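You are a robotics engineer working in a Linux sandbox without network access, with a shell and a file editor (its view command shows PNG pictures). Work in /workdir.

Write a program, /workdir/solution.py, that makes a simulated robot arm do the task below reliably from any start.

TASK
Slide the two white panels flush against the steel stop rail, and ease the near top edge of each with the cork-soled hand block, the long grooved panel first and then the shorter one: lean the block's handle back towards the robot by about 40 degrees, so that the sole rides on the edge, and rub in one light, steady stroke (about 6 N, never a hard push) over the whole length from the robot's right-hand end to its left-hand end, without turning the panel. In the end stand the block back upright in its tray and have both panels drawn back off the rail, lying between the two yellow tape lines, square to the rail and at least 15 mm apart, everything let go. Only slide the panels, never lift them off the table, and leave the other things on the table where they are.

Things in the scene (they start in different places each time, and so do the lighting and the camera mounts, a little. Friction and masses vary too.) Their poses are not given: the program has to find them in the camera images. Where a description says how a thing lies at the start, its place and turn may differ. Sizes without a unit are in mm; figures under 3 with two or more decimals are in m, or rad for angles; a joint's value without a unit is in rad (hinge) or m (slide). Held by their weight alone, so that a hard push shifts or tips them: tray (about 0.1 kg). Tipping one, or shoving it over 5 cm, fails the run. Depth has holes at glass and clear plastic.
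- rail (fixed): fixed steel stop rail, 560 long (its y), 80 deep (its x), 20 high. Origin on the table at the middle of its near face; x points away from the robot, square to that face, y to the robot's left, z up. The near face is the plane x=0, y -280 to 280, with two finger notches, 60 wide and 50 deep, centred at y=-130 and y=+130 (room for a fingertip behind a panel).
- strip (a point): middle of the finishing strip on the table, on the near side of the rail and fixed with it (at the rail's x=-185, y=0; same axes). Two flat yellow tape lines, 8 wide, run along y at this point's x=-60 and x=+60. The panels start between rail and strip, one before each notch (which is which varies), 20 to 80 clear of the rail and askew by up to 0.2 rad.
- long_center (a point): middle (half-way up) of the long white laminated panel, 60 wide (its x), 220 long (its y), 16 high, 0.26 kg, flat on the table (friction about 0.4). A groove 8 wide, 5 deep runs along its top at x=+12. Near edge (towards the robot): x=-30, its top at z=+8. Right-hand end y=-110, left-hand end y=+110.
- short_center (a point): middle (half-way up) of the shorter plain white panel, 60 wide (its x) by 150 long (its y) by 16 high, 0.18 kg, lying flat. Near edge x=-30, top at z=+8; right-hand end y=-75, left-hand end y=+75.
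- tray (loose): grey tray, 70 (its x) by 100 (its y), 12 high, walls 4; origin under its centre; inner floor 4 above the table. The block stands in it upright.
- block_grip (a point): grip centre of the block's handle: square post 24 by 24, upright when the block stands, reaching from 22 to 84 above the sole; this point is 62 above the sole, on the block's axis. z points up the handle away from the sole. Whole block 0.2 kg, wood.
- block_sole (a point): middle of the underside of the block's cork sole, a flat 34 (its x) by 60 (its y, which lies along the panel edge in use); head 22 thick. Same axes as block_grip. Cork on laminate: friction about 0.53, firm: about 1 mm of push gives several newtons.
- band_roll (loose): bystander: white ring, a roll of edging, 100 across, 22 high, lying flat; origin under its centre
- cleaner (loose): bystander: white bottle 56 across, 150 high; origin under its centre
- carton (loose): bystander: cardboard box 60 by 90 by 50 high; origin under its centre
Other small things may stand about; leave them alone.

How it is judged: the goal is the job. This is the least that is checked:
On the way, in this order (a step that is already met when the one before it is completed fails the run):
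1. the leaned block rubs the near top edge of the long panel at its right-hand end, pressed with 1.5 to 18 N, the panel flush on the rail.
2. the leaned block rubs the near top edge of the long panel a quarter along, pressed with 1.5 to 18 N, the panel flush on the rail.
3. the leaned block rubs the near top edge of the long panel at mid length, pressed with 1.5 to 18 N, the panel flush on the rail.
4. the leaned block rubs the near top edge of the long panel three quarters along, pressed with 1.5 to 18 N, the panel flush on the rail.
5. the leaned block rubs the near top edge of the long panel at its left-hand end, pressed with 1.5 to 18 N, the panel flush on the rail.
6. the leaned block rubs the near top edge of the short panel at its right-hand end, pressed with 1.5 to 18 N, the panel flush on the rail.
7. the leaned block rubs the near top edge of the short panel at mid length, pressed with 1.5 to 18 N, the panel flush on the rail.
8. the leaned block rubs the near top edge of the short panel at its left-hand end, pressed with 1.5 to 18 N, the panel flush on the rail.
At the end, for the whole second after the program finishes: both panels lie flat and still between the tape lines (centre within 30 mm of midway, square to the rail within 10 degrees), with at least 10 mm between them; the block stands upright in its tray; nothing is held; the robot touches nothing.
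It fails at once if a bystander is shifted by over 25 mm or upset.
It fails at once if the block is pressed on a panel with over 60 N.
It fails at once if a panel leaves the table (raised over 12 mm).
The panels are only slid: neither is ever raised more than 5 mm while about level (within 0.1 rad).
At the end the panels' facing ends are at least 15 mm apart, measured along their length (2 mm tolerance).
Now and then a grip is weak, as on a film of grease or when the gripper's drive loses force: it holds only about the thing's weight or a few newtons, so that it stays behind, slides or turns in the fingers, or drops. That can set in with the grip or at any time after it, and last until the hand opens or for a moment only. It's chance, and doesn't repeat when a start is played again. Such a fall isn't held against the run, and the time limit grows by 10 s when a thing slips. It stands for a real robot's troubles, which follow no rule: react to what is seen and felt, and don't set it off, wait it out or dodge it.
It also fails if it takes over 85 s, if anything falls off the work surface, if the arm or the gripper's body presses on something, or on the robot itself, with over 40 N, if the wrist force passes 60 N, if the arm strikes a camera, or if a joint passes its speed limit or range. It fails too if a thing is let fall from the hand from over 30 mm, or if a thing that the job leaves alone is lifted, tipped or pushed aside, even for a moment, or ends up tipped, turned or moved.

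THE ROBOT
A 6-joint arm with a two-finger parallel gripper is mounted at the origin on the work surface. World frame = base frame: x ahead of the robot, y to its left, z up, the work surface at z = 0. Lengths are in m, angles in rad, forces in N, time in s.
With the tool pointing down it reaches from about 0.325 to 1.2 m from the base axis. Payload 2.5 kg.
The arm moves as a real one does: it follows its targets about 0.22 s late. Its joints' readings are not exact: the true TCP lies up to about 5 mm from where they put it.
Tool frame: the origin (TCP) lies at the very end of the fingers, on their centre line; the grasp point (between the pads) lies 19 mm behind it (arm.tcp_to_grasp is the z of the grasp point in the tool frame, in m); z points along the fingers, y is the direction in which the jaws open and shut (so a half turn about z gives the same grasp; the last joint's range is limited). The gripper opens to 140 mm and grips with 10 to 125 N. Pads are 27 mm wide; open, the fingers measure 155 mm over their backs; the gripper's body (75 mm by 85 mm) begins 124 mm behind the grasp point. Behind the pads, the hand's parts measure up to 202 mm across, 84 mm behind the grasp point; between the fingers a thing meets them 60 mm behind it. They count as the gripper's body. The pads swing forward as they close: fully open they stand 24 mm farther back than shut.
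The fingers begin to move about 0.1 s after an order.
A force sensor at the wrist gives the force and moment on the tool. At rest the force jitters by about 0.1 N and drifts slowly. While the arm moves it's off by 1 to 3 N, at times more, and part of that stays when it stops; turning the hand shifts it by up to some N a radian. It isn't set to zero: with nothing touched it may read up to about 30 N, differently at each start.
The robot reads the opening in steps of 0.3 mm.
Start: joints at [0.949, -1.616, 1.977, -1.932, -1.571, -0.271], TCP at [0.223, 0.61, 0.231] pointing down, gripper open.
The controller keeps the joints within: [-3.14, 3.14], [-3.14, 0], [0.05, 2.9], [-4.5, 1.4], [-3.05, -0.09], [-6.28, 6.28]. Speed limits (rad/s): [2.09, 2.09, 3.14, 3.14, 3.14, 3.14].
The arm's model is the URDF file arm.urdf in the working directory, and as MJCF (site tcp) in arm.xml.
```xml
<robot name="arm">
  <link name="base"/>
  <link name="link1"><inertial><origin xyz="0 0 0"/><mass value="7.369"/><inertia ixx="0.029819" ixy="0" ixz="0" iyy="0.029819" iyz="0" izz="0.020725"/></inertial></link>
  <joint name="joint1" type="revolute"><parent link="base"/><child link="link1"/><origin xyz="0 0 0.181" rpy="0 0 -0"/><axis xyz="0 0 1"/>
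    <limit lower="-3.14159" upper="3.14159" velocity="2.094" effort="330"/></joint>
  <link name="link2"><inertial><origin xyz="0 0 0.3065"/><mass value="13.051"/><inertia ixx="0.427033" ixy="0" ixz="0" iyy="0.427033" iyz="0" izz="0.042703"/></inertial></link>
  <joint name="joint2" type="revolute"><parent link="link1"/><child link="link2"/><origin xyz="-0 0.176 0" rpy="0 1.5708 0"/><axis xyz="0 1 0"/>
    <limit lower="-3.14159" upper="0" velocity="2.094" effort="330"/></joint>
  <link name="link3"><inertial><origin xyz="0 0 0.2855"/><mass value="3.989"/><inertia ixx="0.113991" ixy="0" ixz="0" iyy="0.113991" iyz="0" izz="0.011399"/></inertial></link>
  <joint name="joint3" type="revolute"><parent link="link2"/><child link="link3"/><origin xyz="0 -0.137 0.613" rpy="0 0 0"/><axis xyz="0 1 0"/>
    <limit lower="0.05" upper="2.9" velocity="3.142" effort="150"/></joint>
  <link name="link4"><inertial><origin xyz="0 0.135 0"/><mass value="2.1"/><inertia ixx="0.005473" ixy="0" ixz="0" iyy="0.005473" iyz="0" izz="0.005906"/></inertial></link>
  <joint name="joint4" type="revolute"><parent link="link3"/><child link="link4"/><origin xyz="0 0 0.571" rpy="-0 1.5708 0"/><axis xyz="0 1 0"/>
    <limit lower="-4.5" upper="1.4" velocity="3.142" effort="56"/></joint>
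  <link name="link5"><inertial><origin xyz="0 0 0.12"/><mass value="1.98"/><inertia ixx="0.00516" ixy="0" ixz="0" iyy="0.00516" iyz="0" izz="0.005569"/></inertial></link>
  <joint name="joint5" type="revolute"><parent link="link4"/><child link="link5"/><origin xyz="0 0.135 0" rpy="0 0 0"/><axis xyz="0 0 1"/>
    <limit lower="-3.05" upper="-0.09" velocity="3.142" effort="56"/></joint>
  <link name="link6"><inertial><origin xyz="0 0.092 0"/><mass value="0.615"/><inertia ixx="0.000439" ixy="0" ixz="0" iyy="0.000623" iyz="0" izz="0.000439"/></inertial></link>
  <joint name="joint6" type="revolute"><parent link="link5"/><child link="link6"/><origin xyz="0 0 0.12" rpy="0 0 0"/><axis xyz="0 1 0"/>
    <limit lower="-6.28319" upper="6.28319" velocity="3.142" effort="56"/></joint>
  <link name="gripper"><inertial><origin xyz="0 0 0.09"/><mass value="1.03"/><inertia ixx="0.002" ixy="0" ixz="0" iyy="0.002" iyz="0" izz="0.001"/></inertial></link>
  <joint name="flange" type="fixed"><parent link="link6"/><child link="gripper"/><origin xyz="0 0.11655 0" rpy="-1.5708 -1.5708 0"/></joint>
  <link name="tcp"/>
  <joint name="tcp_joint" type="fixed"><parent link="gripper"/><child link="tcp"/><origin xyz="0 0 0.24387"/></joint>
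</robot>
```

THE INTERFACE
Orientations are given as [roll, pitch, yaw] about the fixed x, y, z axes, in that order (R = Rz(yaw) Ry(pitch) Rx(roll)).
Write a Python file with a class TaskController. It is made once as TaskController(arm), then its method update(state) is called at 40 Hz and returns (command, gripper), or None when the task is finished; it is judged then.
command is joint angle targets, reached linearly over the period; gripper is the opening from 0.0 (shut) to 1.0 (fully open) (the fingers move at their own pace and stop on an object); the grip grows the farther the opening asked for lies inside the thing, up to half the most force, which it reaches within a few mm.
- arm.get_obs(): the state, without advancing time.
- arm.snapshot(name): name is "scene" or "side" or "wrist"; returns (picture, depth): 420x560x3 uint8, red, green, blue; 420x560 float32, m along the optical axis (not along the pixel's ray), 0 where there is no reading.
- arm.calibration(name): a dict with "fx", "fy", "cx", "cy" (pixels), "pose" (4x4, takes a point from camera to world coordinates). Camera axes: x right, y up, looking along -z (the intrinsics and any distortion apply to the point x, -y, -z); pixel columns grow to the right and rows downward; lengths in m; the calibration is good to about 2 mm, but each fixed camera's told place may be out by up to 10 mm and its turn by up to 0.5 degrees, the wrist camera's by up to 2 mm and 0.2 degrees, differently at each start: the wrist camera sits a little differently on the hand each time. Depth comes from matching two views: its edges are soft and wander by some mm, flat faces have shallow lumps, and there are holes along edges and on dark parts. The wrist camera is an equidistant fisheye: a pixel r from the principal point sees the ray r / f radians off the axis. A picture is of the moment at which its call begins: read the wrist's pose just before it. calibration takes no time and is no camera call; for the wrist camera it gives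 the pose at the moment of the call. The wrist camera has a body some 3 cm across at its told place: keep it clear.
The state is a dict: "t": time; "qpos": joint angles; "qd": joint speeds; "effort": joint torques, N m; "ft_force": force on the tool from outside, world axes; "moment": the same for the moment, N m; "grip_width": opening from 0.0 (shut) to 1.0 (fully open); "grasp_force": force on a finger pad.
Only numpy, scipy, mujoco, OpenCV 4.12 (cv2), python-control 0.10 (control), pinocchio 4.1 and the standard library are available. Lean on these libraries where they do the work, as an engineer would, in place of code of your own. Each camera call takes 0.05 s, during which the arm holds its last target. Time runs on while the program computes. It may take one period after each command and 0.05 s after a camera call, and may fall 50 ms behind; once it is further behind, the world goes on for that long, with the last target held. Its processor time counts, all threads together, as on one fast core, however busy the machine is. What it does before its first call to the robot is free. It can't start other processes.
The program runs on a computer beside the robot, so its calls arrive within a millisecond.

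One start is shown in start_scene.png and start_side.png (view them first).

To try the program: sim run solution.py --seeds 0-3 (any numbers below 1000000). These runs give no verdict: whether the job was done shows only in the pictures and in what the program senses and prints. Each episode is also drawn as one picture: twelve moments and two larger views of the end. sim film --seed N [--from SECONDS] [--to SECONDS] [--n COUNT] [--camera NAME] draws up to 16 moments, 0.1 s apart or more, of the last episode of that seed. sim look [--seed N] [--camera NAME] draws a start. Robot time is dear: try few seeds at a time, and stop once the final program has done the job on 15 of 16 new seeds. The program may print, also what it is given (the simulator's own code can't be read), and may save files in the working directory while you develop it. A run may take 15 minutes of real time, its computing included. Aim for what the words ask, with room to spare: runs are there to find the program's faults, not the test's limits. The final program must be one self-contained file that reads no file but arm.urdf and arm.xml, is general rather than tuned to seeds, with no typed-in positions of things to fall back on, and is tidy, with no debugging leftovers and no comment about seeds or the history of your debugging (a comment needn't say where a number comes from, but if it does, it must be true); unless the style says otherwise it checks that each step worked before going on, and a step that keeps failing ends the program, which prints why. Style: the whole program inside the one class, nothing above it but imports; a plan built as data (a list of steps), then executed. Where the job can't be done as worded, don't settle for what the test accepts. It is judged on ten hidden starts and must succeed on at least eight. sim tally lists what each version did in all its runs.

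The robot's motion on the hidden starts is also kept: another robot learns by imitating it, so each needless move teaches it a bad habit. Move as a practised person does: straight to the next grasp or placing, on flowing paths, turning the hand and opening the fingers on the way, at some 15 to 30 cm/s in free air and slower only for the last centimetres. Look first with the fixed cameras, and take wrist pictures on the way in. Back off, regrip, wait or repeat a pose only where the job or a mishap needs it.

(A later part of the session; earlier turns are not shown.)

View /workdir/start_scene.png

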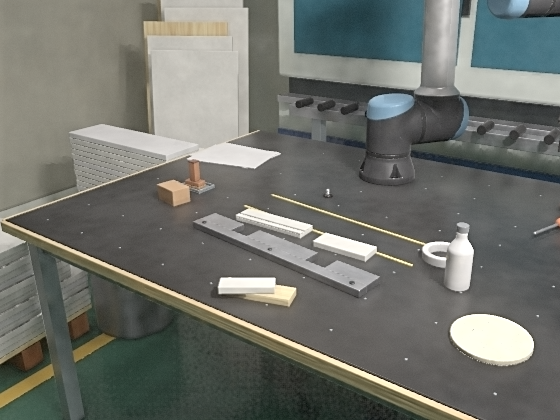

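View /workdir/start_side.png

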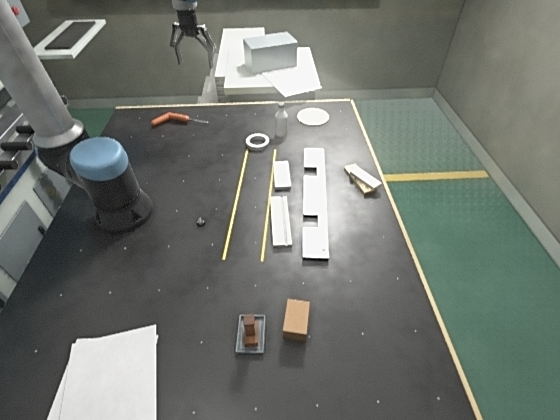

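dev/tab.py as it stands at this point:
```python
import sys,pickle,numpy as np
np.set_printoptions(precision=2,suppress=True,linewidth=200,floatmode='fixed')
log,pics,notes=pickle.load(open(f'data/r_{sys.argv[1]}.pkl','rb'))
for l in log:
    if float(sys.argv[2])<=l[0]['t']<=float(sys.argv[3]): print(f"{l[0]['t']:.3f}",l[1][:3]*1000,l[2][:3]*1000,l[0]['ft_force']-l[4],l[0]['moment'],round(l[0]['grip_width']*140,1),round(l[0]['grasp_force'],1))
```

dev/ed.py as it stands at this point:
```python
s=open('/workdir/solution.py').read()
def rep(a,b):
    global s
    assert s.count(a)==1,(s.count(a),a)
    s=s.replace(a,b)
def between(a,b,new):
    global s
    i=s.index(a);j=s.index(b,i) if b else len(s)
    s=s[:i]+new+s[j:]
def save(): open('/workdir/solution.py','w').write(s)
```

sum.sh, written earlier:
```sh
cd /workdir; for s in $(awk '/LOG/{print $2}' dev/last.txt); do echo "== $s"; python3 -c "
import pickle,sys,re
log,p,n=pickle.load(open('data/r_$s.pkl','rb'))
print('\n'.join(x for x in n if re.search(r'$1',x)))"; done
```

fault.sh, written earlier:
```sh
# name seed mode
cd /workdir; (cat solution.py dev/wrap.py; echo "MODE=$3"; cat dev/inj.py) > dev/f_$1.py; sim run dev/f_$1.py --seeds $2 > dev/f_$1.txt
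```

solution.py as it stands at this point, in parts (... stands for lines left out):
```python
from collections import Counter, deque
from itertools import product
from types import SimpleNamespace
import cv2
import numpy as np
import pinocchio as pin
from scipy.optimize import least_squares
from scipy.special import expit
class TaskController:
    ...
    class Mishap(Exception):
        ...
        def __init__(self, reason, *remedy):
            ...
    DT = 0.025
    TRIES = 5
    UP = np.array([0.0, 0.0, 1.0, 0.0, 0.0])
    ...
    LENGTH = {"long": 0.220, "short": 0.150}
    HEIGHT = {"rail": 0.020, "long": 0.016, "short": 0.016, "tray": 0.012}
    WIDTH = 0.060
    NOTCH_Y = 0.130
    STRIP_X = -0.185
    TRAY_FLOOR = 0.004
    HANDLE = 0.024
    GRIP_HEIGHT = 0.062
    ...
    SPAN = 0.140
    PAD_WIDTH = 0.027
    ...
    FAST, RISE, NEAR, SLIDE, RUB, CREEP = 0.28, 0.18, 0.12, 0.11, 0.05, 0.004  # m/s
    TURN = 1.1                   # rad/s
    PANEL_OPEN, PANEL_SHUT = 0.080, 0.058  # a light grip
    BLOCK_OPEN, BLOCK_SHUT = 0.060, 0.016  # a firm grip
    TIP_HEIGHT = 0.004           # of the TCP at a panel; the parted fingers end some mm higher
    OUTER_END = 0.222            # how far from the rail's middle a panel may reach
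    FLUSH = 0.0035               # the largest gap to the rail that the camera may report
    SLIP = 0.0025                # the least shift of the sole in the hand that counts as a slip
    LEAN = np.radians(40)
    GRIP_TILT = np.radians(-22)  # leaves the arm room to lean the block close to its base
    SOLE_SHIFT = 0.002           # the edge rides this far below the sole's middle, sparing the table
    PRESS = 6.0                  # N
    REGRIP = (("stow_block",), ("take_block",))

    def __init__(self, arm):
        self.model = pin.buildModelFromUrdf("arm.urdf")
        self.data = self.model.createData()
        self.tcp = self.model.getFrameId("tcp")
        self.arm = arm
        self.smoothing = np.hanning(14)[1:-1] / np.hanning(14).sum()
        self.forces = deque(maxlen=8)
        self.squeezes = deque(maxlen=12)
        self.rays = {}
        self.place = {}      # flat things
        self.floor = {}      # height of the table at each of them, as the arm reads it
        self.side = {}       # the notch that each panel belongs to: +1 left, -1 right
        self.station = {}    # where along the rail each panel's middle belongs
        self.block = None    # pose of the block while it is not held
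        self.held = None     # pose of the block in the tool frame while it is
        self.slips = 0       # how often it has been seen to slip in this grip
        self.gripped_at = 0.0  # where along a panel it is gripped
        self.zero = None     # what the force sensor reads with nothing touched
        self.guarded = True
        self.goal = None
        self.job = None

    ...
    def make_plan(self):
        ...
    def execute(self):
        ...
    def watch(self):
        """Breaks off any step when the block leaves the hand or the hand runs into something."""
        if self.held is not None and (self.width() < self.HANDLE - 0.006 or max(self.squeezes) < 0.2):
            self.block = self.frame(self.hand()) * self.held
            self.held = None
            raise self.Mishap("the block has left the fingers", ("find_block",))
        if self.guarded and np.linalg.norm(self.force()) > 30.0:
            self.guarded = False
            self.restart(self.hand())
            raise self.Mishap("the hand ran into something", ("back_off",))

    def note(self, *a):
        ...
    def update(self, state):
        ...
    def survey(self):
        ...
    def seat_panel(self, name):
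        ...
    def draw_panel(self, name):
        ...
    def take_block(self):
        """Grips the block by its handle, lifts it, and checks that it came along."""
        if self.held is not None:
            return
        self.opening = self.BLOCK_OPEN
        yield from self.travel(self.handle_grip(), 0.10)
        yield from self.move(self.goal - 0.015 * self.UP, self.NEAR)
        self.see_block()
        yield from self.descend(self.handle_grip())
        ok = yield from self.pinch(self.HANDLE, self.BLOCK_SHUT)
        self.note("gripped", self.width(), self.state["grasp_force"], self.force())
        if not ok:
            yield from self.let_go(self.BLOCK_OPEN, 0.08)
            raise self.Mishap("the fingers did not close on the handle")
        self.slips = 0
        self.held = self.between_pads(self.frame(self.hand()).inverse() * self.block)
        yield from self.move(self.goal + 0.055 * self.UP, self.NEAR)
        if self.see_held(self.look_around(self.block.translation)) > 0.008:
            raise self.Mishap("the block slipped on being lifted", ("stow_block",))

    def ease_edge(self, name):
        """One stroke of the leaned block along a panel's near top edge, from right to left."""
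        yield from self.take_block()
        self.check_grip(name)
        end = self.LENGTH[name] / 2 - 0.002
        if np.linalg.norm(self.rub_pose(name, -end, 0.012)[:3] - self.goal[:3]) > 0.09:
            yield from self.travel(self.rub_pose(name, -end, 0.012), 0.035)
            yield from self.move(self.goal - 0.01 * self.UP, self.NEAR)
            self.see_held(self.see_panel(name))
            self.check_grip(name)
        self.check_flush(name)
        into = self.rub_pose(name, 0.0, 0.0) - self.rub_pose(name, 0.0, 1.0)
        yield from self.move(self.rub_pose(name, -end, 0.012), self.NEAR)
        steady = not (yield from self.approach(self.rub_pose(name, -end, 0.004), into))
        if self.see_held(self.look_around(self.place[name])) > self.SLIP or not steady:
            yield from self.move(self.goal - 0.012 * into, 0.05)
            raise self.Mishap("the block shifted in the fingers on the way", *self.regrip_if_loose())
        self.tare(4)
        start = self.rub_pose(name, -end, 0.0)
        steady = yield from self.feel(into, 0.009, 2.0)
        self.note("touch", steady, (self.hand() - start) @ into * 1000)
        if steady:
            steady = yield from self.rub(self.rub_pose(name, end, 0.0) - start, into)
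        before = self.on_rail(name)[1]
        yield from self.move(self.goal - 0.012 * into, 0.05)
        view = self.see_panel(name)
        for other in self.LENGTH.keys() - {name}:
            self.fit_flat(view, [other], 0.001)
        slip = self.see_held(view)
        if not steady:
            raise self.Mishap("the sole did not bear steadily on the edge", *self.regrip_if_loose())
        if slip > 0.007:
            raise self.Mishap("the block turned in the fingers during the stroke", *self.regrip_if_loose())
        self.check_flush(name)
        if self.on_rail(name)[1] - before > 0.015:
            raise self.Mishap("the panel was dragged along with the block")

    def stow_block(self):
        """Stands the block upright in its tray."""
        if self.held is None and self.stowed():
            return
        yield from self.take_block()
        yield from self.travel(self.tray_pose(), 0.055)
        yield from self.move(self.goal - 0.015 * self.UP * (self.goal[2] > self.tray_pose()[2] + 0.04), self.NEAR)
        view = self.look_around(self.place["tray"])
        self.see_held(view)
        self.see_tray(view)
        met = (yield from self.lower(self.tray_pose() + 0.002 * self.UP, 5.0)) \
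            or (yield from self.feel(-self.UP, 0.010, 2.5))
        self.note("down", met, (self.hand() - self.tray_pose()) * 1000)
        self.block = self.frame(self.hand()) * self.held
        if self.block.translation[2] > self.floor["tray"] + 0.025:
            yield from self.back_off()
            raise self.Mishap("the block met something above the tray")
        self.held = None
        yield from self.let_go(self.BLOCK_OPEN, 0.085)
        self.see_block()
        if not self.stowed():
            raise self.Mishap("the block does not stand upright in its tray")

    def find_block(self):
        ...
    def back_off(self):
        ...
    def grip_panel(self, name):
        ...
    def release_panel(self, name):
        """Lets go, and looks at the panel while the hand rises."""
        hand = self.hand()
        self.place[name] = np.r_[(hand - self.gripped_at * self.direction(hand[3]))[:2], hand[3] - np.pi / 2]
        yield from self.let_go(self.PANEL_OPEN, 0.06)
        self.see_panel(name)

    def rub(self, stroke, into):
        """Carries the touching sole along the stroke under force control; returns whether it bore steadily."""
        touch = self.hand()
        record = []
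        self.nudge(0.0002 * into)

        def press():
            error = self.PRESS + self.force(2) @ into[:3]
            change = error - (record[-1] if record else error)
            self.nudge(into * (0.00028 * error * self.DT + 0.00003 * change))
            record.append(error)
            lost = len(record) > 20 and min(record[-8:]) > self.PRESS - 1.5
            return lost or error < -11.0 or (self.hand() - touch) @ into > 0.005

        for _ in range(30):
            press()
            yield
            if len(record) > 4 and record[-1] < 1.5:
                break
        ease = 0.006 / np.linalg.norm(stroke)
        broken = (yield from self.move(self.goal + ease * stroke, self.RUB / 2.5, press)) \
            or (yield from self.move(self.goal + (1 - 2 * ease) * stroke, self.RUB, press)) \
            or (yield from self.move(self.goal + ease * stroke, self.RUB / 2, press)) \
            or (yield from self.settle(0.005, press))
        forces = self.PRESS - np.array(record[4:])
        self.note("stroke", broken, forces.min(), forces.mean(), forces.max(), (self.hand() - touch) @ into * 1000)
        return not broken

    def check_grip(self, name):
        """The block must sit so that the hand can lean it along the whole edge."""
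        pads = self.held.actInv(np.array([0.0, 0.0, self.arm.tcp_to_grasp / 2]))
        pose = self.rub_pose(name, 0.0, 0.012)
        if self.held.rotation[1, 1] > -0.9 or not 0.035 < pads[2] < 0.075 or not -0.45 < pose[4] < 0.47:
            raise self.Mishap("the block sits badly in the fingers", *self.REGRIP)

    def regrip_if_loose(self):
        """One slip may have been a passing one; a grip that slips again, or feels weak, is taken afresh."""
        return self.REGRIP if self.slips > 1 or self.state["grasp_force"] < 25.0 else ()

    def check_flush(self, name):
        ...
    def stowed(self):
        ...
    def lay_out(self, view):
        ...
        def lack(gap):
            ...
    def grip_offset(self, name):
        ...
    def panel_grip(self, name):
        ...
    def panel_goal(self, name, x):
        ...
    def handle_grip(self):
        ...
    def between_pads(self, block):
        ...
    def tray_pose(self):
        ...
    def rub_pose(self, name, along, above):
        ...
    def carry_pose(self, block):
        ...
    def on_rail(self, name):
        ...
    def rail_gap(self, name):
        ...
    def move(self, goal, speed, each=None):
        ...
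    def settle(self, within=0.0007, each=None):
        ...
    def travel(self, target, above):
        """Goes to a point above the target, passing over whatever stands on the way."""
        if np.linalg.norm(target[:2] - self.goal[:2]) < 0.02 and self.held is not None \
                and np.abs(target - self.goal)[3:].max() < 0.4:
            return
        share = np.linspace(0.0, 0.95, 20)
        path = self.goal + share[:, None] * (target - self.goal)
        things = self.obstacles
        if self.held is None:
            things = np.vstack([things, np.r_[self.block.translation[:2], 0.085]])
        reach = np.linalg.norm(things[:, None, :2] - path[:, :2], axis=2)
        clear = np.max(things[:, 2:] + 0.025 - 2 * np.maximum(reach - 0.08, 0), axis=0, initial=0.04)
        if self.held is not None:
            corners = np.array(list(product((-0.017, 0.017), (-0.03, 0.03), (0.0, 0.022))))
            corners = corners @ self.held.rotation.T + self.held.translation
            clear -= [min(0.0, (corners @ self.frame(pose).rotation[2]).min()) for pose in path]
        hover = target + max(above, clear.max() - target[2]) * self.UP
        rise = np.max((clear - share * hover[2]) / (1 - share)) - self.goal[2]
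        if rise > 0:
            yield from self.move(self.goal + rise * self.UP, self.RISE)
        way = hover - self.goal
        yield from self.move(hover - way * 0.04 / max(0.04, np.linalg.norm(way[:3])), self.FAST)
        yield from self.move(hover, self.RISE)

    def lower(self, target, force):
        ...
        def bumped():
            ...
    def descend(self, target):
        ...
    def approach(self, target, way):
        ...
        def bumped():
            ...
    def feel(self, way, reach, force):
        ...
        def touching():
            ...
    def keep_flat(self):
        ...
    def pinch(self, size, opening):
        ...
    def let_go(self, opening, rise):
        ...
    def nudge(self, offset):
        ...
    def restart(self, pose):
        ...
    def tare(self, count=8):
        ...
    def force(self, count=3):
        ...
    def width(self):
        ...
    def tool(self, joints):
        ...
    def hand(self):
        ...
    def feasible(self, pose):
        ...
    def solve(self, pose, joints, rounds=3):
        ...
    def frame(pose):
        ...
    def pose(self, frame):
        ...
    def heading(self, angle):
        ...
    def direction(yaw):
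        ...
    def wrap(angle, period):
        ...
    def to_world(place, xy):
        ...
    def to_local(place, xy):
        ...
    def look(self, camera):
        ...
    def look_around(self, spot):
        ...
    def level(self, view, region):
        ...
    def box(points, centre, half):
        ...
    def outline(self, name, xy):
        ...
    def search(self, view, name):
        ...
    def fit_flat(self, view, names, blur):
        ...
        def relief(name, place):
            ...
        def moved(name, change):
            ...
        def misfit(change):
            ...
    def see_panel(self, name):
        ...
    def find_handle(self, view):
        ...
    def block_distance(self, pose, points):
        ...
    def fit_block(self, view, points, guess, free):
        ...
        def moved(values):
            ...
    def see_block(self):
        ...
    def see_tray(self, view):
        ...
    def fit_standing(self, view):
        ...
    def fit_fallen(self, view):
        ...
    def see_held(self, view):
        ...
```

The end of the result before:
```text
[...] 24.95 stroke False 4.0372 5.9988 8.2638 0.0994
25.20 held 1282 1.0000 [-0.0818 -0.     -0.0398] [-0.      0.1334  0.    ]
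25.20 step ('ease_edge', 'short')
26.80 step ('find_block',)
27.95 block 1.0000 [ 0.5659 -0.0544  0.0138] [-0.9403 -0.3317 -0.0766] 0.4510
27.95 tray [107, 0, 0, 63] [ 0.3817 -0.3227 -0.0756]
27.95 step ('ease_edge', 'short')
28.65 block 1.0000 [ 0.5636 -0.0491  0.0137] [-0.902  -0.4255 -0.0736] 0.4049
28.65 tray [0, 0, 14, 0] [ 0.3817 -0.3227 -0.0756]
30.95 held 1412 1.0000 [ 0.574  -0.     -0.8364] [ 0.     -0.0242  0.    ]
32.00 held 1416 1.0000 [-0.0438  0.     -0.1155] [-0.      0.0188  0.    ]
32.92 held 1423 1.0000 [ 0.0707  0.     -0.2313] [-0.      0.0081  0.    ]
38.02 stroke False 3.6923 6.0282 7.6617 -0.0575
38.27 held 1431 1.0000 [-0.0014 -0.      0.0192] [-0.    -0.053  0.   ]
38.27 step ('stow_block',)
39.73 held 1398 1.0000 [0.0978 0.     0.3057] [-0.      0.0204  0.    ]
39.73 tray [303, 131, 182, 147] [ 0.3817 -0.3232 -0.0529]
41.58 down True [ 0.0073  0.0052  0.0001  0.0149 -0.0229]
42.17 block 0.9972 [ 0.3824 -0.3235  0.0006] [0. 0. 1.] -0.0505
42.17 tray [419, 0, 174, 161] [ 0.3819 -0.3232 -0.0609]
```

```bash
cd /workdir; sim film --seed 4 --from 15.4 --to 17.0 --n 16 --camera wrist; python3 dev/tab.py 7006 15.4 16.7 | awk 'NR%2'; python3 -c "
import pickle,numpy as np
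np.set_printoptions(precision=2,suppress=True,linewidth=200)
log,p,n=pickle.load(open('data/r_7006.pkl','rb'))
for l in log[::10]:
  if 36<l[0]['t']<49.5: print(round(l[0]['t'],1),l[0]['qpos'],l[0]['qd'],l[1],l[2])"; sim film --seed 4 --from 34.5 --to 49 --n 16 --camera scene
```

```text
picture: /workdir/pics/part_1_4.png
15.417 [ 451.67 -440.65   43.09] [ 451.74 -440.74   43.24] [0.44 0.97 2.80] [ 0.60 -0.51 -0.17] 23.2 35.5
15.467 [ 451.67 -440.65   43.09] [ 451.80 -440.77   43.31] [0.29 1.75 4.25] [ 0.69 -0.27 -0.23] 22.4 60.7
15.517 [ 451.67 -440.65   43.11] [ 451.79 -440.76   43.31] [0.20 1.54 4.15] [ 0.64 -0.28 -0.20] 22.4 60.7
15.567 [ 451.67 -440.65   43.55] [ 451.80 -440.79   43.32] [0.39 1.54 4.47] [ 0.65 -0.25 -0.21] 22.4 60.7
15.617 [ 451.67 -440.65   45.18] [ 451.81 -440.78   43.31] [0.62 1.15 3.30] [ 0.48 -0.47 -0.16] 22.4 61.2
15.667 [ 451.67 -440.65   48.51] [ 451.77 -440.76   43.33] [ 0.72  0.22 -0.20] [ 0.29 -0.82 -0.05] 23.2 31.7
15.717 [ 451.67 -440.65   53.36] [ 451.64 -440.57   43.48] [-0.12  0.34 -1.75] [ 0.44 -0.92 -0.11] 23.4 23.1
15.767 [ 451.67 -440.65   59.01] [ 451.53 -440.44   44.25] [-0.32  0.41 -2.14] [ 0.43 -0.92 -0.08] 23.4 21.9
15.817 [ 451.67 -440.65   64.80] [ 451.48 -440.38   46.02] [-0.73  0.82 -2.51] [ 0.43 -0.91 -0.09] 23.4 21.1
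15.867 [ 451.67 -440.65   70.59] [ 451.47 -440.40   48.86] [ 0.67 -0.27 -1.80] [ 0.41 -0.90 -0.08] 23.4 19.8
15.917 [ 451.67 -440.65   76.38] [ 451.48 -440.44   52.63] [ 0.29  0.32 -2.40] [ 0.46 -0.87 -0.10] 23.4 18.1
15.967 [ 451.67 -440.65   82.16] [ 451.53 -440.45   57.10] [-0.64  1.08 -2.45] [ 0.49 -0.81 -0.12] 23.4 16.3
16.117 [ 451.58 -440.59   87.68] [ 451.73 -440.69   72.01] [0.86 0.50 1.00] [ 0.43 -0.82 -0.10] 22.9 21.2
16.167 [ 451.03 -440.25   91.72] [ 451.81 -440.74   75.59] [-0.39  0.20  1.12] [ 0.40 -0.86 -0.09] 22.7 21.2
16.217 [ 449.59 -439.36   92.94] [ 451.68 -440.67   78.68] [-0.00  0.14 -0.12] [ 0.39 -0.91 -0.09] 22.7 21.2
16.267 [ 447.38 -437.99   91.11] [ 451.51 -440.54   82.00] [ 0.14 -0.47  0.30] [ 0.39 -0.93 -0.06] 22.4 21.2
16.317 [ 445.18 -436.62   87.51] [ 451.20 -440.34   85.22] [ 0.70 -0.40  1.06] [ 0.36 -0.90 -0.08] 21.9 21.2
16.367 [ 443.74 -435.73   83.83] [ 450.52 -439.95   87.60] [ 0.92 -0.02  1.26] [ 0.33 -0.90 -0.05] 21.4 21.2
16.417 [ 443.19 -435.39   80.82] [ 449.39 -439.23   88.50] [0.23 0.52 1.83] [ 0.39 -0.89 -0.08] 18.1 48.5
16.467 [ 448.69 -438.78   88.62] [ 447.95 -438.36   87.98] [-0.84 -1.02  6.14] [-0.31 -0.14  0.06] 17.9 47.4
16.517 [ 448.69 -438.78   90.04] [ 446.83 -438.31   87.27] [-2.63 -4.58 17.03] [-1.69  1.79  0.36] 17.9 49.2
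16.567 [ 448.69 -438.78   93.77] [ 446.80 -438.53   87.35] [-0.89 -2.64 11.12] [-0.91  0.81  0.19] 17.9 49.9
16.617 [ 448.69 -438.78  100.10] [ 447.18 -438.48   87.73] [ 0.72 -1.44  3.42] [-0.16 -0.42  0.05] 17.9 48.8
16.667 [ 448.69 -438.78  108.23] [ 447.48 -438.17   88.56] [ 0.80  0.15 -0.48] [ 0.45 -1.01 -0.12] 17.9 47.3
36.0 [-0.69 -1.88  2.35 -2.15 -1.5  -0.58] [ 0.28  0.27 -0.53  0.91 -0.46  0.23] [ 0.49 -0.15  0.17 -0.1   0.  ] [ 0.5  -0.15  0.16 -0.1   0.13]
36.3 [-0.65 -1.84  2.28 -2.03 -1.56 -0.54] [ 0.05  0.05 -0.09  0.17 -0.09  0.04] [ 0.49 -0.15  0.17 -0.1  -0.  ] [ 0.49 -0.15  0.17 -0.1   0.02]
36.6 [-0.64 -1.83  2.27 -2.01 -1.57 -0.53] [ 0.01  0.02 -0.02  0.03 -0.02  0.27] [ 0.49 -0.15  0.17 -0.25 -0.02] [ 0.49 -0.15  0.17 -0.12 -0.  ]
36.8 [-0.64 -1.82  2.27 -2.   -1.58 -0.35] [-0.    0.07 -0.04  0.07 -0.01  0.96] [ 0.48 -0.15  0.16 -0.53 -0.05] [ 0.49 -0.15  0.17 -0.29 -0.02]
37.1 [-0.65 -1.8   2.26 -1.98 -1.57 -0.1 ] [-0.04  0.07 -0.03  0.09  0.04  1.03] [ 0.48 -0.15  0.16 -0.8  -0.08] [ 0.48 -0.15  0.16 -0.55 -0.05]
37.3 [-0.66 -1.79  2.25 -1.96 -1.56  0.16] [-0.09  0.04 -0.01  0.07  0.1   1.  ] [ 0.48 -0.15  0.15 -1.08 -0.11] [ 0.48 -0.15  0.16 -0.82 -0.08]
37.6 [-0.69 -1.78  2.25 -1.94 -1.53  0.4 ] [-0.13  0.01  0.03  0.03  0.14  0.96] [ 0.48 -0.15  0.15 -1.35 -0.14] [ 0.48 -0.15  0.15 -1.1  -0.11]
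37.8 [-0.73 -1.79  2.27 -1.94 -1.49  0.64] [-0.15 -0.04  0.08 -0.02  0.17  0.92] [ 0.47 -0.15  0.14 -1.62 -0.17] [ 0.48 -0.15  0.15 -1.37 -0.14]
38.1 [-0.77 -1.8   2.29 -1.95 -1.44  0.87] [-0.17 -0.08  0.12 -0.08  0.19  0.91] [ 0.47 -0.15  0.14 -1.9  -0.2 ] [ 0.47 -0.15  0.14 -1.64 -0.17]
38.3 [-0.81 -1.83  2.33 -1.98 -1.39  1.1 ] [-0.17 -0.12  0.17 -0.15  0.18  0.92] [ 0.47 -0.15  0.13 -2.17 -0.23] [ 0.47 -0.15  0.14 -1.91 -0.2 ]
38.6 [-0.85 -1.86  2.38 -2.03 -1.35  1.33] [-0.15 -0.16  0.21 -0.23  0.17  0.95] [ 0.47 -0.15  0.13 -2.44 -0.26] [ 0.47 -0.15  0.13 -2.19 -0.23]
38.8 [-0.88 -1.91  2.43 -2.1  -1.32  1.57] [-0.12 -0.19  0.24 -0.3   0.12  1.  ] [ 0.46 -0.15  0.12 -2.71 -0.29] [ 0.47 -0.15  0.13 -2.46 -0.26]
39.1 [-0.91 -1.96  2.49 -2.18 -1.3   1.84] [-0.05 -0.2   0.25 -0.38  0.03  1.08] [ 0.46 -0.15  0.12 -2.98 -0.31] [ 0.46 -0.15  0.12 -2.73 -0.29]
39.3 [-0.91 -2.    2.55 -2.29 -1.3   2.12] [ 0.06 -0.16  0.23 -0.45 -0.09  1.18] [ 0.46 -0.15  0.11 -3.25 -0.34] [ 0.46 -0.15  0.12 -3.   -0.31]
39.6 [-0.88 -2.02  2.61 -2.41 -1.33  2.39] [ 0.05  0.08  0.16 -0.38 -0.07  0.45] [ 0.46 -0.15  0.08 -3.28 -0.35] [ 0.46 -0.15  0.11 -3.25 -0.34]
39.9 [-0.88 -1.97  2.65 -2.51 -1.34  2.42] [-0.02  0.31  0.15 -0.44  0.02 -0.07] [ 0.46 -0.15  0.05 -3.26 -0.35] [ 0.46 -0.15  0.08 -3.27 -0.35]
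40.1 [-0.88 -1.89  2.68 -2.62 -1.33  2.41] [-0.01  0.31  0.13 -0.43  0.01 -0.03] [ 0.46 -0.15  0.02 -3.26 -0.35] [ 0.46 -0.15  0.05 -3.26 -0.35]
40.4 [-0.88 -1.82  2.71 -2.72 -1.33  2.41] [-0.    0.21  0.07 -0.28 -0.   -0.  ] [ 0.46 -0.15  0.01 -3.26 -0.35] [ 0.46 -0.15  0.02 -3.26 -0.35]
40.6 [-0.88 -1.78  2.72 -2.77 -1.33  2.41] [-0.    0.13  0.04 -0.16 -0.   -0.  ] [ 0.46 -0.15  0.   -3.26 -0.35] [ 0.46 -0.15  0.01 -3.26 -0.35]
40.9 [-0.88 -1.76  2.73 -2.79 -1.33  2.41] [-0.    0.02  0.01 -0.03  0.    0.  ] [ 0.46 -0.15  0.   -3.26 -0.35] [ 0.46 -0.15  0.01 -3.26 -0.35]
41.1 [-0.88 -1.76  2.73 -2.79 -1.33  2.41] [-0.  0. -0. -0.  0.  0.] [ 0.46 -0.15  0.   -3.26 -0.35] [ 0.46 -0.15  0.   -3.26 -0.35]
41.4 [-0.88 -1.76  2.73 -2.79 -1.33  2.41] [ 0.   -0.01 -0.    0.01 -0.   -0.  ] [ 0.46 -0.15  0.01 -3.26 -0.35] [ 0.46 -0.15  0.   -3.26 -0.35]
41.6 [-0.88 -1.79  2.72 -2.75 -1.33  2.41] [ 0.   -0.26 -0.08  0.34  0.   -0.  ] [ 0.46 -0.15  0.04 -3.26 -0.35] [ 0.46 -0.15  0.01 -3.26 -0.35]
41.9 [-0.88 -1.88  2.69 -2.64 -1.33  2.41] [-0.   -0.26 -0.1   0.37 -0.   -0.  ] [ 0.46 -0.15  0.07 -3.26 -0.35] [ 0.46 -0.15  0.04 -3.26 -0.35]
42.2 [-0.88 -1.95  2.65 -2.52 -1.33  2.41] [ 0.   -0.34 -0.2   0.54 -0.   -0.01] [ 0.46 -0.16  0.11 -3.23 -0.33] [ 0.46 -0.15  0.07 -3.26 -0.35]
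42.4 [-0.89 -1.99  2.58 -2.38 -1.34  2.32] [ 0.    0.17 -0.38  0.59 -0.11 -0.76] [ 0.46 -0.18  0.11 -2.97 -0.22] [ 0.46 -0.16  0.1  -3.18 -0.31]
42.7 [-0.87 -1.91  2.48 -2.25 -1.4   2.09] [ 0.14  0.38 -0.41  0.43 -0.33 -0.95] [ 0.46 -0.2   0.11 -2.7  -0.09] [ 0.46 -0.18  0.11 -2.95 -0.2 ]
42.9 [-0.82 -1.82  2.39 -2.17 -1.5   1.86] [ 0.22  0.31 -0.29  0.2  -0.46 -0.88] [ 0.46 -0.22  0.11 -2.43  0.04] [ 0.46 -0.2   0.11 -2.68 -0.08]
43.2 [-0.76 -1.76  2.33 -2.15 -1.62  1.65] [ 0.24  0.19 -0.13 -0.06 -0.5  -0.85] [ 0.46 -0.24  0.11 -2.15  0.16] [ 0.46 -0.22  0.11 -2.41  0.05]
43.4 [-0.7  -1.72  2.33 -2.21 -1.74  1.43] [ 0.2   0.07  0.07 -0.37 -0.47 -0.92] [ 0.46 -0.26  0.11 -1.88  0.29] [ 0.46 -0.24  0.11 -2.13  0.17]
43.7 [-0.67 -1.72  2.37 -2.34 -1.84  1.18] [ 0.1  -0.01  0.25 -0.72 -0.34 -1.08] [ 0.46 -0.28  0.11 -1.61  0.42] [ 0.46 -0.26  0.11 -1.86  0.3 ]
43.9 [-0.66 -1.72  2.45 -2.57 -1.9   0.88] [-0.08 -0.04  0.41 -1.09 -0.07 -1.3 ] [ 0.46 -0.31  0.11 -1.33  0.54] [ 0.46 -0.29  0.11 -1.58  0.42]
44.2 [-0.72 -1.73  2.56 -2.87 -1.86  0.53] [-0.39 -0.    0.48 -1.32  0.43 -1.49] [ 0.46 -0.33  0.11 -1.06  0.67] [ 0.46 -0.31  0.11 -1.31  0.54]
44.4 [-0.87 -1.72  2.69 -3.2  -1.66  0.14] [-0.85  0.09  0.47 -1.19  1.13 -1.56] [ 0.46 -0.35  0.11 -0.79  0.8 ] [ 0.46 -0.33  0.11 -1.04  0.67]
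44.7 [-1.14 -1.68  2.79 -3.43 -1.3  -0.26] [-1.23  0.25  0.34 -0.59  1.71 -1.65] [ 0.46 -0.37  0.11 -0.51  0.92] [ 0.46 -0.35  0.11 -0.76  0.79]
44.9 [-1.43 -1.61  2.84 -3.43 -0.87 -0.71] [-1.03  0.26 -0.01  0.76  1.58 -1.98] [ 0.46 -0.39  0.11 -0.24  1.05] [ 0.46 -0.37  0.1  -0.48  0.9 ]
45.2 [-1.62 -1.57  2.78 -3.03 -0.56 -1.26] [-0.43  0.07 -0.42  2.21  0.81 -2.29] [ 0.46 -0.41  0.11  0.03  1.17] [ 0.46 -0.39  0.1  -0.21  1.03]
45.4 [-1.67 -1.53  2.64 -2.43 -0.45 -1.83] [-0.06  0.31 -0.74  2.48  0.17 -2.23] [ 0.46 -0.43  0.11  0.27  1.28] [ 0.46 -0.41  0.1   0.01  1.14]
45.7 [-1.67 -1.39  2.42 -1.83 -0.45 -2.39] [ 0.04  0.52 -0.52  1.14 -0.09 -1.2 ] [ 0.46 -0.43  0.08  0.29  1.29] [ 0.46 -0.43  0.1   0.23  1.25]
46.0 [-1.66 -1.31  2.37 -1.74 -0.46 -2.52] [ 0.01  0.2  -0.03 -0.01 -0.01 -0.15] [ 0.46 -0.43  0.07  0.29  1.29] [ 0.46 -0.43  0.08  0.28  1.29]
46.2 [-1.66 -1.27  2.37 -1.75 -0.46 -2.53] [-0.    0.1   0.01 -0.1  -0.   -0.01] [ 0.46 -0.43  0.06  0.29  1.29] [ 0.46 -0.43  0.07  0.29  1.29]
46.5 [-1.66 -1.26  2.37 -1.77 -0.46 -2.54] [ 0.    0.02  0.   -0.02  0.01  0.  ] [ 0.46 -0.43  0.06  0.29  1.29] [ 0.46 -0.43  0.06  0.29  1.29]
46.7 [-1.66 -1.26  2.37 -1.77 -0.46 -2.54] [-0. -0. -0.  0.  0. -0.] [ 0.46 -0.43  0.06  0.29  1.29] [ 0.46 -0.43  0.06  0.29  1.29]
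47.0 [-1.66 -1.28  2.36 -1.75 -0.46 -2.54] [-0.   -0.21 -0.04  0.25 -0.    0.  ] [ 0.46 -0.43  0.1   0.29  1.29] [ 0.46 -0.43  0.07  0.29  1.29]
47.3 [-1.66 -1.36  2.35 -1.65 -0.46 -2.54] [-0.   -0.25 -0.06  0.31 -0.    0.  ] [ 0.46 -0.43  0.14  0.29  1.27] [ 0.46 -0.43  0.11  0.29  1.29]
47.5 [-1.65 -1.44  2.34 -1.67 -0.49 -2.43] [ 0.14 -0.44  0.05 -0.74 -0.35  1.04] [ 0.46 -0.43  0.14  0.29  1.03] [ 0.46 -0.43  0.14  0.29  1.23]
47.8 [-1.59 -1.55  2.35 -1.9  -0.64 -2.12] [ 0.36 -0.39 -0.05 -0.88 -0.75  1.25] [ 0.46 -0.43  0.14  0.29  0.76] [ 0.46 -0.43  0.14  0.3   1.01]
48.0 [-1.47 -1.63  2.31 -2.07 -0.85 -1.84] [ 0.53 -0.2  -0.2  -0.45 -0.96  0.95] [ 0.45 -0.43  0.14  0.29  0.48] [ 0.46 -0.43  0.14  0.3   0.74]
48.3 [-1.32 -1.65  2.25 -2.14 -1.11 -1.63] [ 0.63  0.01 -0.28 -0.12 -1.08  0.75] [ 0.45 -0.43  0.14  0.29  0.21] [ 0.45 -0.43  0.14  0.3   0.46]
48.5 [-1.16 -1.63  2.18 -2.13 -1.38 -1.46] [ 0.65  0.19 -0.33  0.14 -1.1   0.65] [ 0.45 -0.44  0.14  0.3  -0.07] [ 0.45 -0.43  0.14  0.3   0.19]
48.8 [-1.   -1.56  2.09 -2.07 -1.65 -1.3 ] [ 0.6   0.33 -0.35  0.36 -1.04  0.63] [ 0.45 -0.44  0.14  0.3  -0.33] [ 0.45 -0.43  0.14  0.3  -0.09]
49.1 [-0.88 -1.47  2.01 -1.98 -1.88 -1.15] [ 0.19  0.19 -0.08  0.09 -0.35  0.23] [ 0.45 -0.44  0.12  0.3  -0.38] [ 0.45 -0.44  0.14  0.3  -0.34]
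49.3 [-0.86 -1.44  2.02 -2.   -1.92 -1.13] [-0.    0.13  0.11 -0.23 -0.05  0.01] [ 0.44 -0.44  0.09  0.3  -0.38] [ 0.45 -0.44  0.12  0.3  -0.38]
picture: /workdir/pics/part_2_4.png
```

View /workdir/pics/part_1_4.png

View /workdir/pics/part_2_4.png

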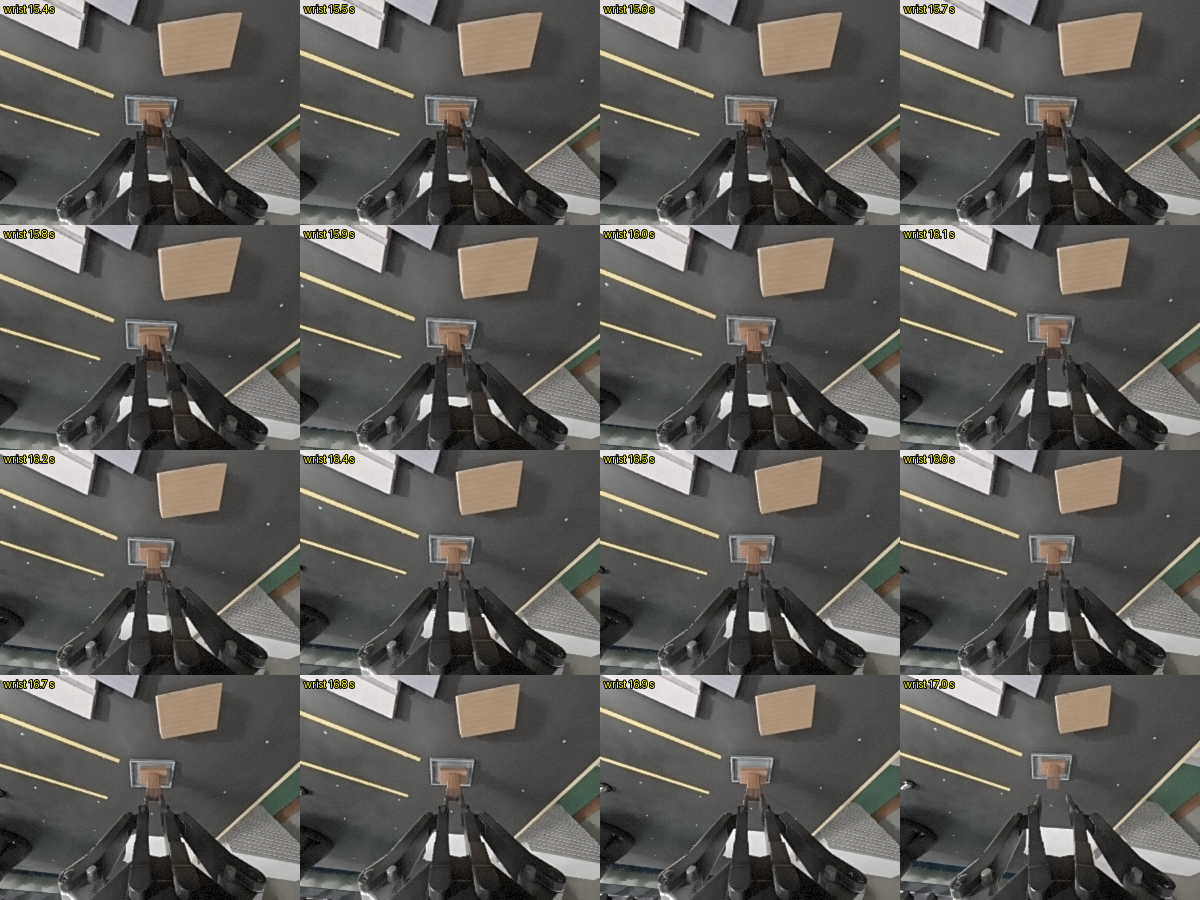

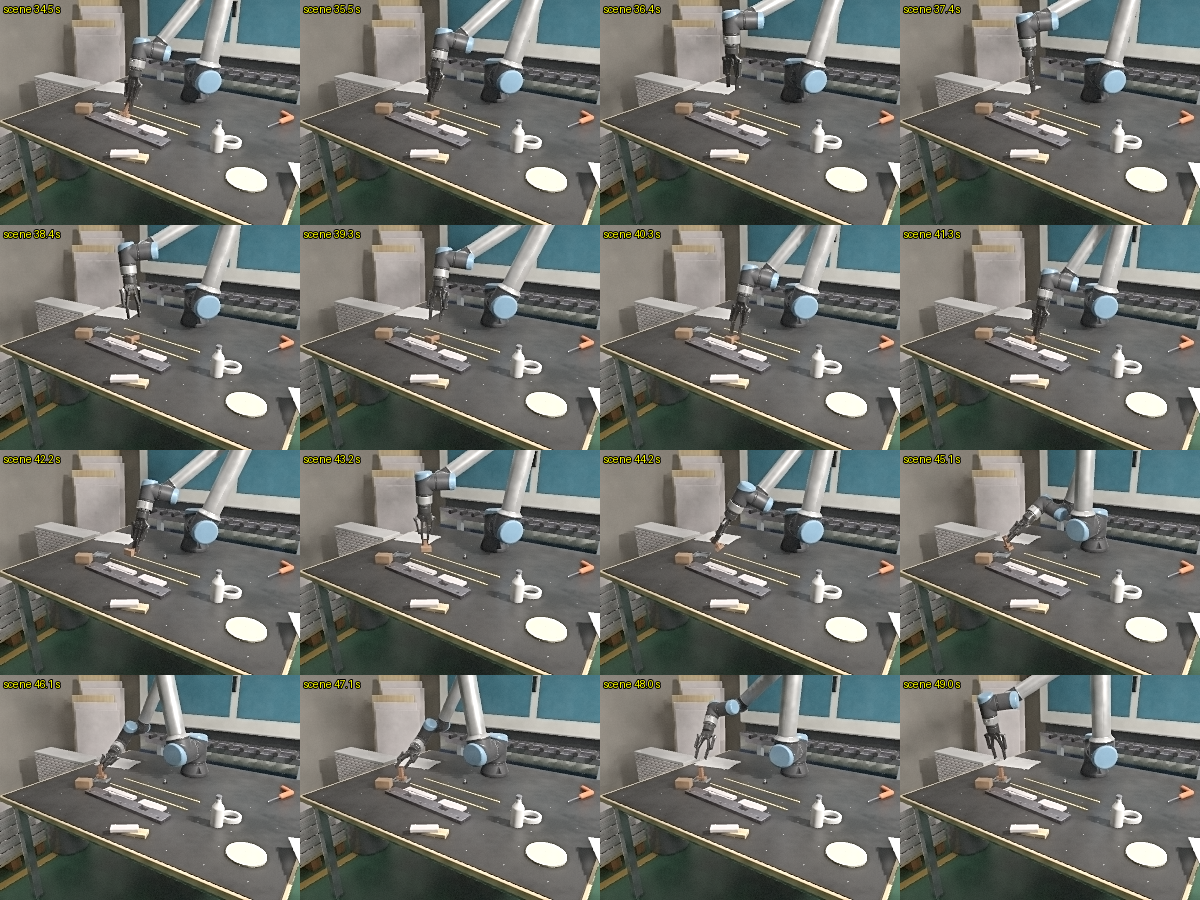

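```bash
cd /workdir/dev; python3 - <<'E'
from ed import *
import ed
between("        yield from self.move(self.goal + 0.055 * self.UP","    def ease_edge",'''        weak = yield from self.move(self.goal + 0.04 * self.UP, self.NEAR, self.grip_weak)
        if weak or self.see_held(self.look_around(self.block.translation)) > 0.005:
            yield from self.put_back()
            raise self.Mishap("the block slipped on being lifted")

    def regrip_block(self):
        """Takes the block afresh, by way of its tray unless it has left the hand already."""
        if self.held is not None:
            yield from self.stow_block()
        yield from self.take_block()

''')
rep('''    REGRIP = (("stow_block",), ("take_block",))
''','')
rep('''        self.held = None
        yield from self.let_go(self.BLOCK_OPEN, 0.085)
        self.see_block()
''','''        yield from self.release_block()
        self.see_block()
''')
rep('''        self.block = self.frame(self.hand()) * self.held
        if self.block.translation[2] > self.floor["tray"] + 0.025:''','''        if (self.frame(self.hand()) * self.held).translation[2] > self.floor["tray"] + 0.025:''')
rep('''    def rub(self''','''    def put_back(self):
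        """Stops a lift, and sets the block straight down where it was."""
        self.restart(self.hand())
        for _ in range(8):
            yield
        self.restart(self.hand())
        self.see_held(self.look_around(self.block.translation))
        height = (self.frame(self.goal) * self.held).translation[2] - self.block.translation[2]
        if height > 0.004:
            yield from self.lower(self.goal - (height - 0.002) * self.UP, 5.0)
        yield from self.release_block()

    def release_block(self):
        self.block = self.frame(self.hand()) * self.held
        self.held = None
        yield from self.let_go(self.BLOCK_OPEN, max(0.02, self.block.translation[2] + 0.125 - self.goal[2]))

    def rub(self''')
rep('''sits badly in the fingers", *self.REGRIP)''','''sits badly in the fingers", ("regrip_block",))''')
rep('''        return self.REGRIP if self.slips > 1 or self.state["grasp_force"] < 25.0 else ()
''','''        return [("regrip_block",)] if self.slips > 1 or self.grip_weak() else []

    def grip_weak(self):
        return max(list(self.squeezes)[-3:]) < self.FIRM
''')
rep("    PRESS = 6.0                  # N\n","    PRESS = 6.0                  # N\n    FIRM = 40.0                  # N; a sound grip on the handle presses harder than this\n")
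rep('''        way = hover - self.goal
''','''        if abs(hover[4]) > 0.6 and abs(hover[3] - self.goal[3]) > 1.0:
            # Swinging round a steeply tilted hand would fold the arm up.
            yield from self.move(np.r_[hover[:4], 0.3 * np.sign(hover[4])], self.FAST)
        way = hover - self.goal
''')
ed.save()
E
cd ..; sed -i 's/(dur and st\[.t.\]>s.t0+dur) or/(dur and st["t"]>s.t0+dur) or/' dev/inj.py
sh dev/fault.sh a 4 "('touch',3.0,.03,.4)" &
sh dev/fault.sh b 17 "('gripped 0.022',0.0,.02402,None)" &
sh dev/fault.sh c 18 "('stow_block',2.0,.03,.3)" &
sh dev/fault.sh d 6 "('gripped 0.05',0.0,.068,None)" & wait; cat dev/f_[abcd].txt | tee dev/last.txt;  sh dev/sum.sh 'block|stroke|down|ease|seat'
```

```text
seed 4: ran (71.94 s, 0.37 s of it while the program computed)
  peaks (forces smoothed over 0.04 s; joint_speed as a share of its limit): {'wrist_N': 15.0, 'joint_speed': 0.46}
  printed:
    22.9 s, ease_edge long: the block has left the fingers
    29.7 s, ease_edge long: the block sits badly in the fingers
    Done after 70.5 s.
    LOG 7006
seed 4 drawn, picture: /workdir/pics/film_45_4.png
1 run
seed 17: ran (31.28 s, 0.61 s of it while the program computed)
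  peaks (forces smoothed over 0.04 s; joint_speed as a share of its limit): {'wrist_N': 58.81, 'joint_speed': 0.38}
  printed:
    16.4 s, take_block: the hand ran into something
    21.2 s, take_block: cannot make out the block in the fingers
    21.2 s, ease_edge long: the block sits badly in the fingers
    29.5 s, regrip_block: cannot make out the block in the fingers
    29.5 s, regrip_block: cannot make out the block in the fingers
    29.5 s, regrip_block: cannot make out the block in the fingers
    29.5 s, regrip_block: cannot make out the block in the fingers
    29.5 s, regrip_block: cannot make out the block in the fingers
    Giving up: regrip_block failed 5 times.
    LOG 7421
seed 17 drawn, picture: /workdir/pics/film_44_17.png
1 run
seed 18: stopped at 35.87 s: the force at the wrist passed 60 N (35.87 s, 0.36 s of it while the program computed)
  peaks (forces smoothed over 0.04 s; joint_speed as a share of its limit): {'wrist_N': 68.61, 'joint_speed': 0.31}
  printed:
    35.8 s, stow_block: the hand ran into something
seed 18 drawn, picture: /workdir/pics/film_43_18.png
1 run
seed 6: ran (50.91 s, 0.41 s of it while the program computed)
  peaks (forces smoothed over 0.04 s; joint_speed as a share of its limit): {'wrist_N': 13.41, 'joint_speed': 0.34}
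  printed:
    Done after 49.6 s.
    LOG 2849
seed 6 drawn, picture: /workdir/pics/film_42_6.png
1 run
== 7006
0.03 step ('seat_panel', 'short')
6.25 seat True [ 0.1864 -0.0403  0.018   0.041  -0.081 ]
6.72 step ('seat_panel', 'long')
11.47 seat True [ 0.6081 -0.0838  0.0446 -0.0553 -0.0988]
11.95 step ('take_block',)
13.53 block 0.9825 [ 0.4585 -0.4391 -0.0015] [0. 0. 1.] 0.3242
15.75 step ('ease_edge', 'long')
22.95 step ('find_block',)
24.35 block 1.0000 [ 0.5156 -0.1629  0.0123] [-0.9842  0.1625 -0.0709] -0.2808
24.35 step ('ease_edge', 'long')
27.48 block 1.0000 [ 0.5178 -0.1655  0.0123] [-0.9894  0.1283 -0.0678] -0.1020
29.68 step ('regrip_block',)
35.33 down True [ 0.012  -0.0583  3.043  -0.182   0.1274]
35.83 block 0.9815 [ 0.4536 -0.4348  0.0006] [0. 0. 1.] 0.2593
37.52 block 0.9579 [ 0.4487 -0.4367 -0.0019] [0. 0. 1.] 0.2825
39.73 step ('ease_edge', 'long')
48.08 stroke False 3.9093 6.2550 8.1506 -0.2484
48.33 step ('ease_edge', 'short')
54.52 stroke False 4.2869 5.9119 8.0449 0.1734
54.77 step ('stow_block',)
59.05 down True [-0.0722  0.1411  0.242  -0.0136 -0.0464]
59.62 block 0.9838 [ 0.4511 -0.4317 -0.0012] [0. 0. 1.] 0.2903
== 7421
0.03 step ('seat_panel', 'long')
6.22 seat True [ 0.0083  0.0255 -0.1632  0.0076  0.0143]
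6.70 step ('seat_panel', 'short')
11.38 seat True [ 0.306  -0.0789  0.0342  0.0548 -0.1703]
11.85 step ('take_block',)
13.47 block 0.9625 [ 0.5001 -0.3887  0.0007] [0. 0. 1.] -0.0584
16.77 step ('take_block',)
18.12 block 0.9122 [ 0.5011 -0.3879  0.0005] [0. 0. 1.] -0.0754
21.20 step ('take_block',)
21.20 step ('ease_edge', 'long')
21.20 step ('regrip_block',)
26.43 down True [-0.041   0.0924  0.2104 -0.0249 -0.0613]
27.00 block 0.9865 [ 0.4999 -0.3769  0.0008] [0. 0. 1.] 0.0273
27.30 block 0.9811 [ 0.4997 -0.3773  0.0008] [0. 0. 1.] 0.0245
29.50 step ('regrip_block',)
29.50 step ('regrip_block',)
29.50 step ('regrip_block',)
29.50 step ('regrip_block',)
== 2849
0.03 step ('seat_panel', 'long')
7.28 seat True [ 4.4593 -0.1944 -0.0977  0.0125 -0.0978]
7.76 step ('seat_panel', 'short')
12.38 seat True [ 0.0465 -0.0577 -0.0171  0.0581 -0.1748]
12.86 step ('take_block',)
14.46 block 0.9721 [ 0.5584 -0.4004  0.0015] [0. 0. 1.] -0.2583
16.63 step ('ease_edge', 'long')
25.68 stroke False 3.5636 5.8159 8.0983 0.3171
25.93 step ('ease_edge', 'short')
33.91 stroke False 3.8789 6.2138 7.4836 -0.1337
34.16 step ('stow_block',)
37.56 down True [-0.0229  0.0732  0.213   0.0101 -0.1067]
38.13 block 0.9649 [ 0.5603 -0.4072  0.0016] [0. 0. 1.] -0.2724
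```

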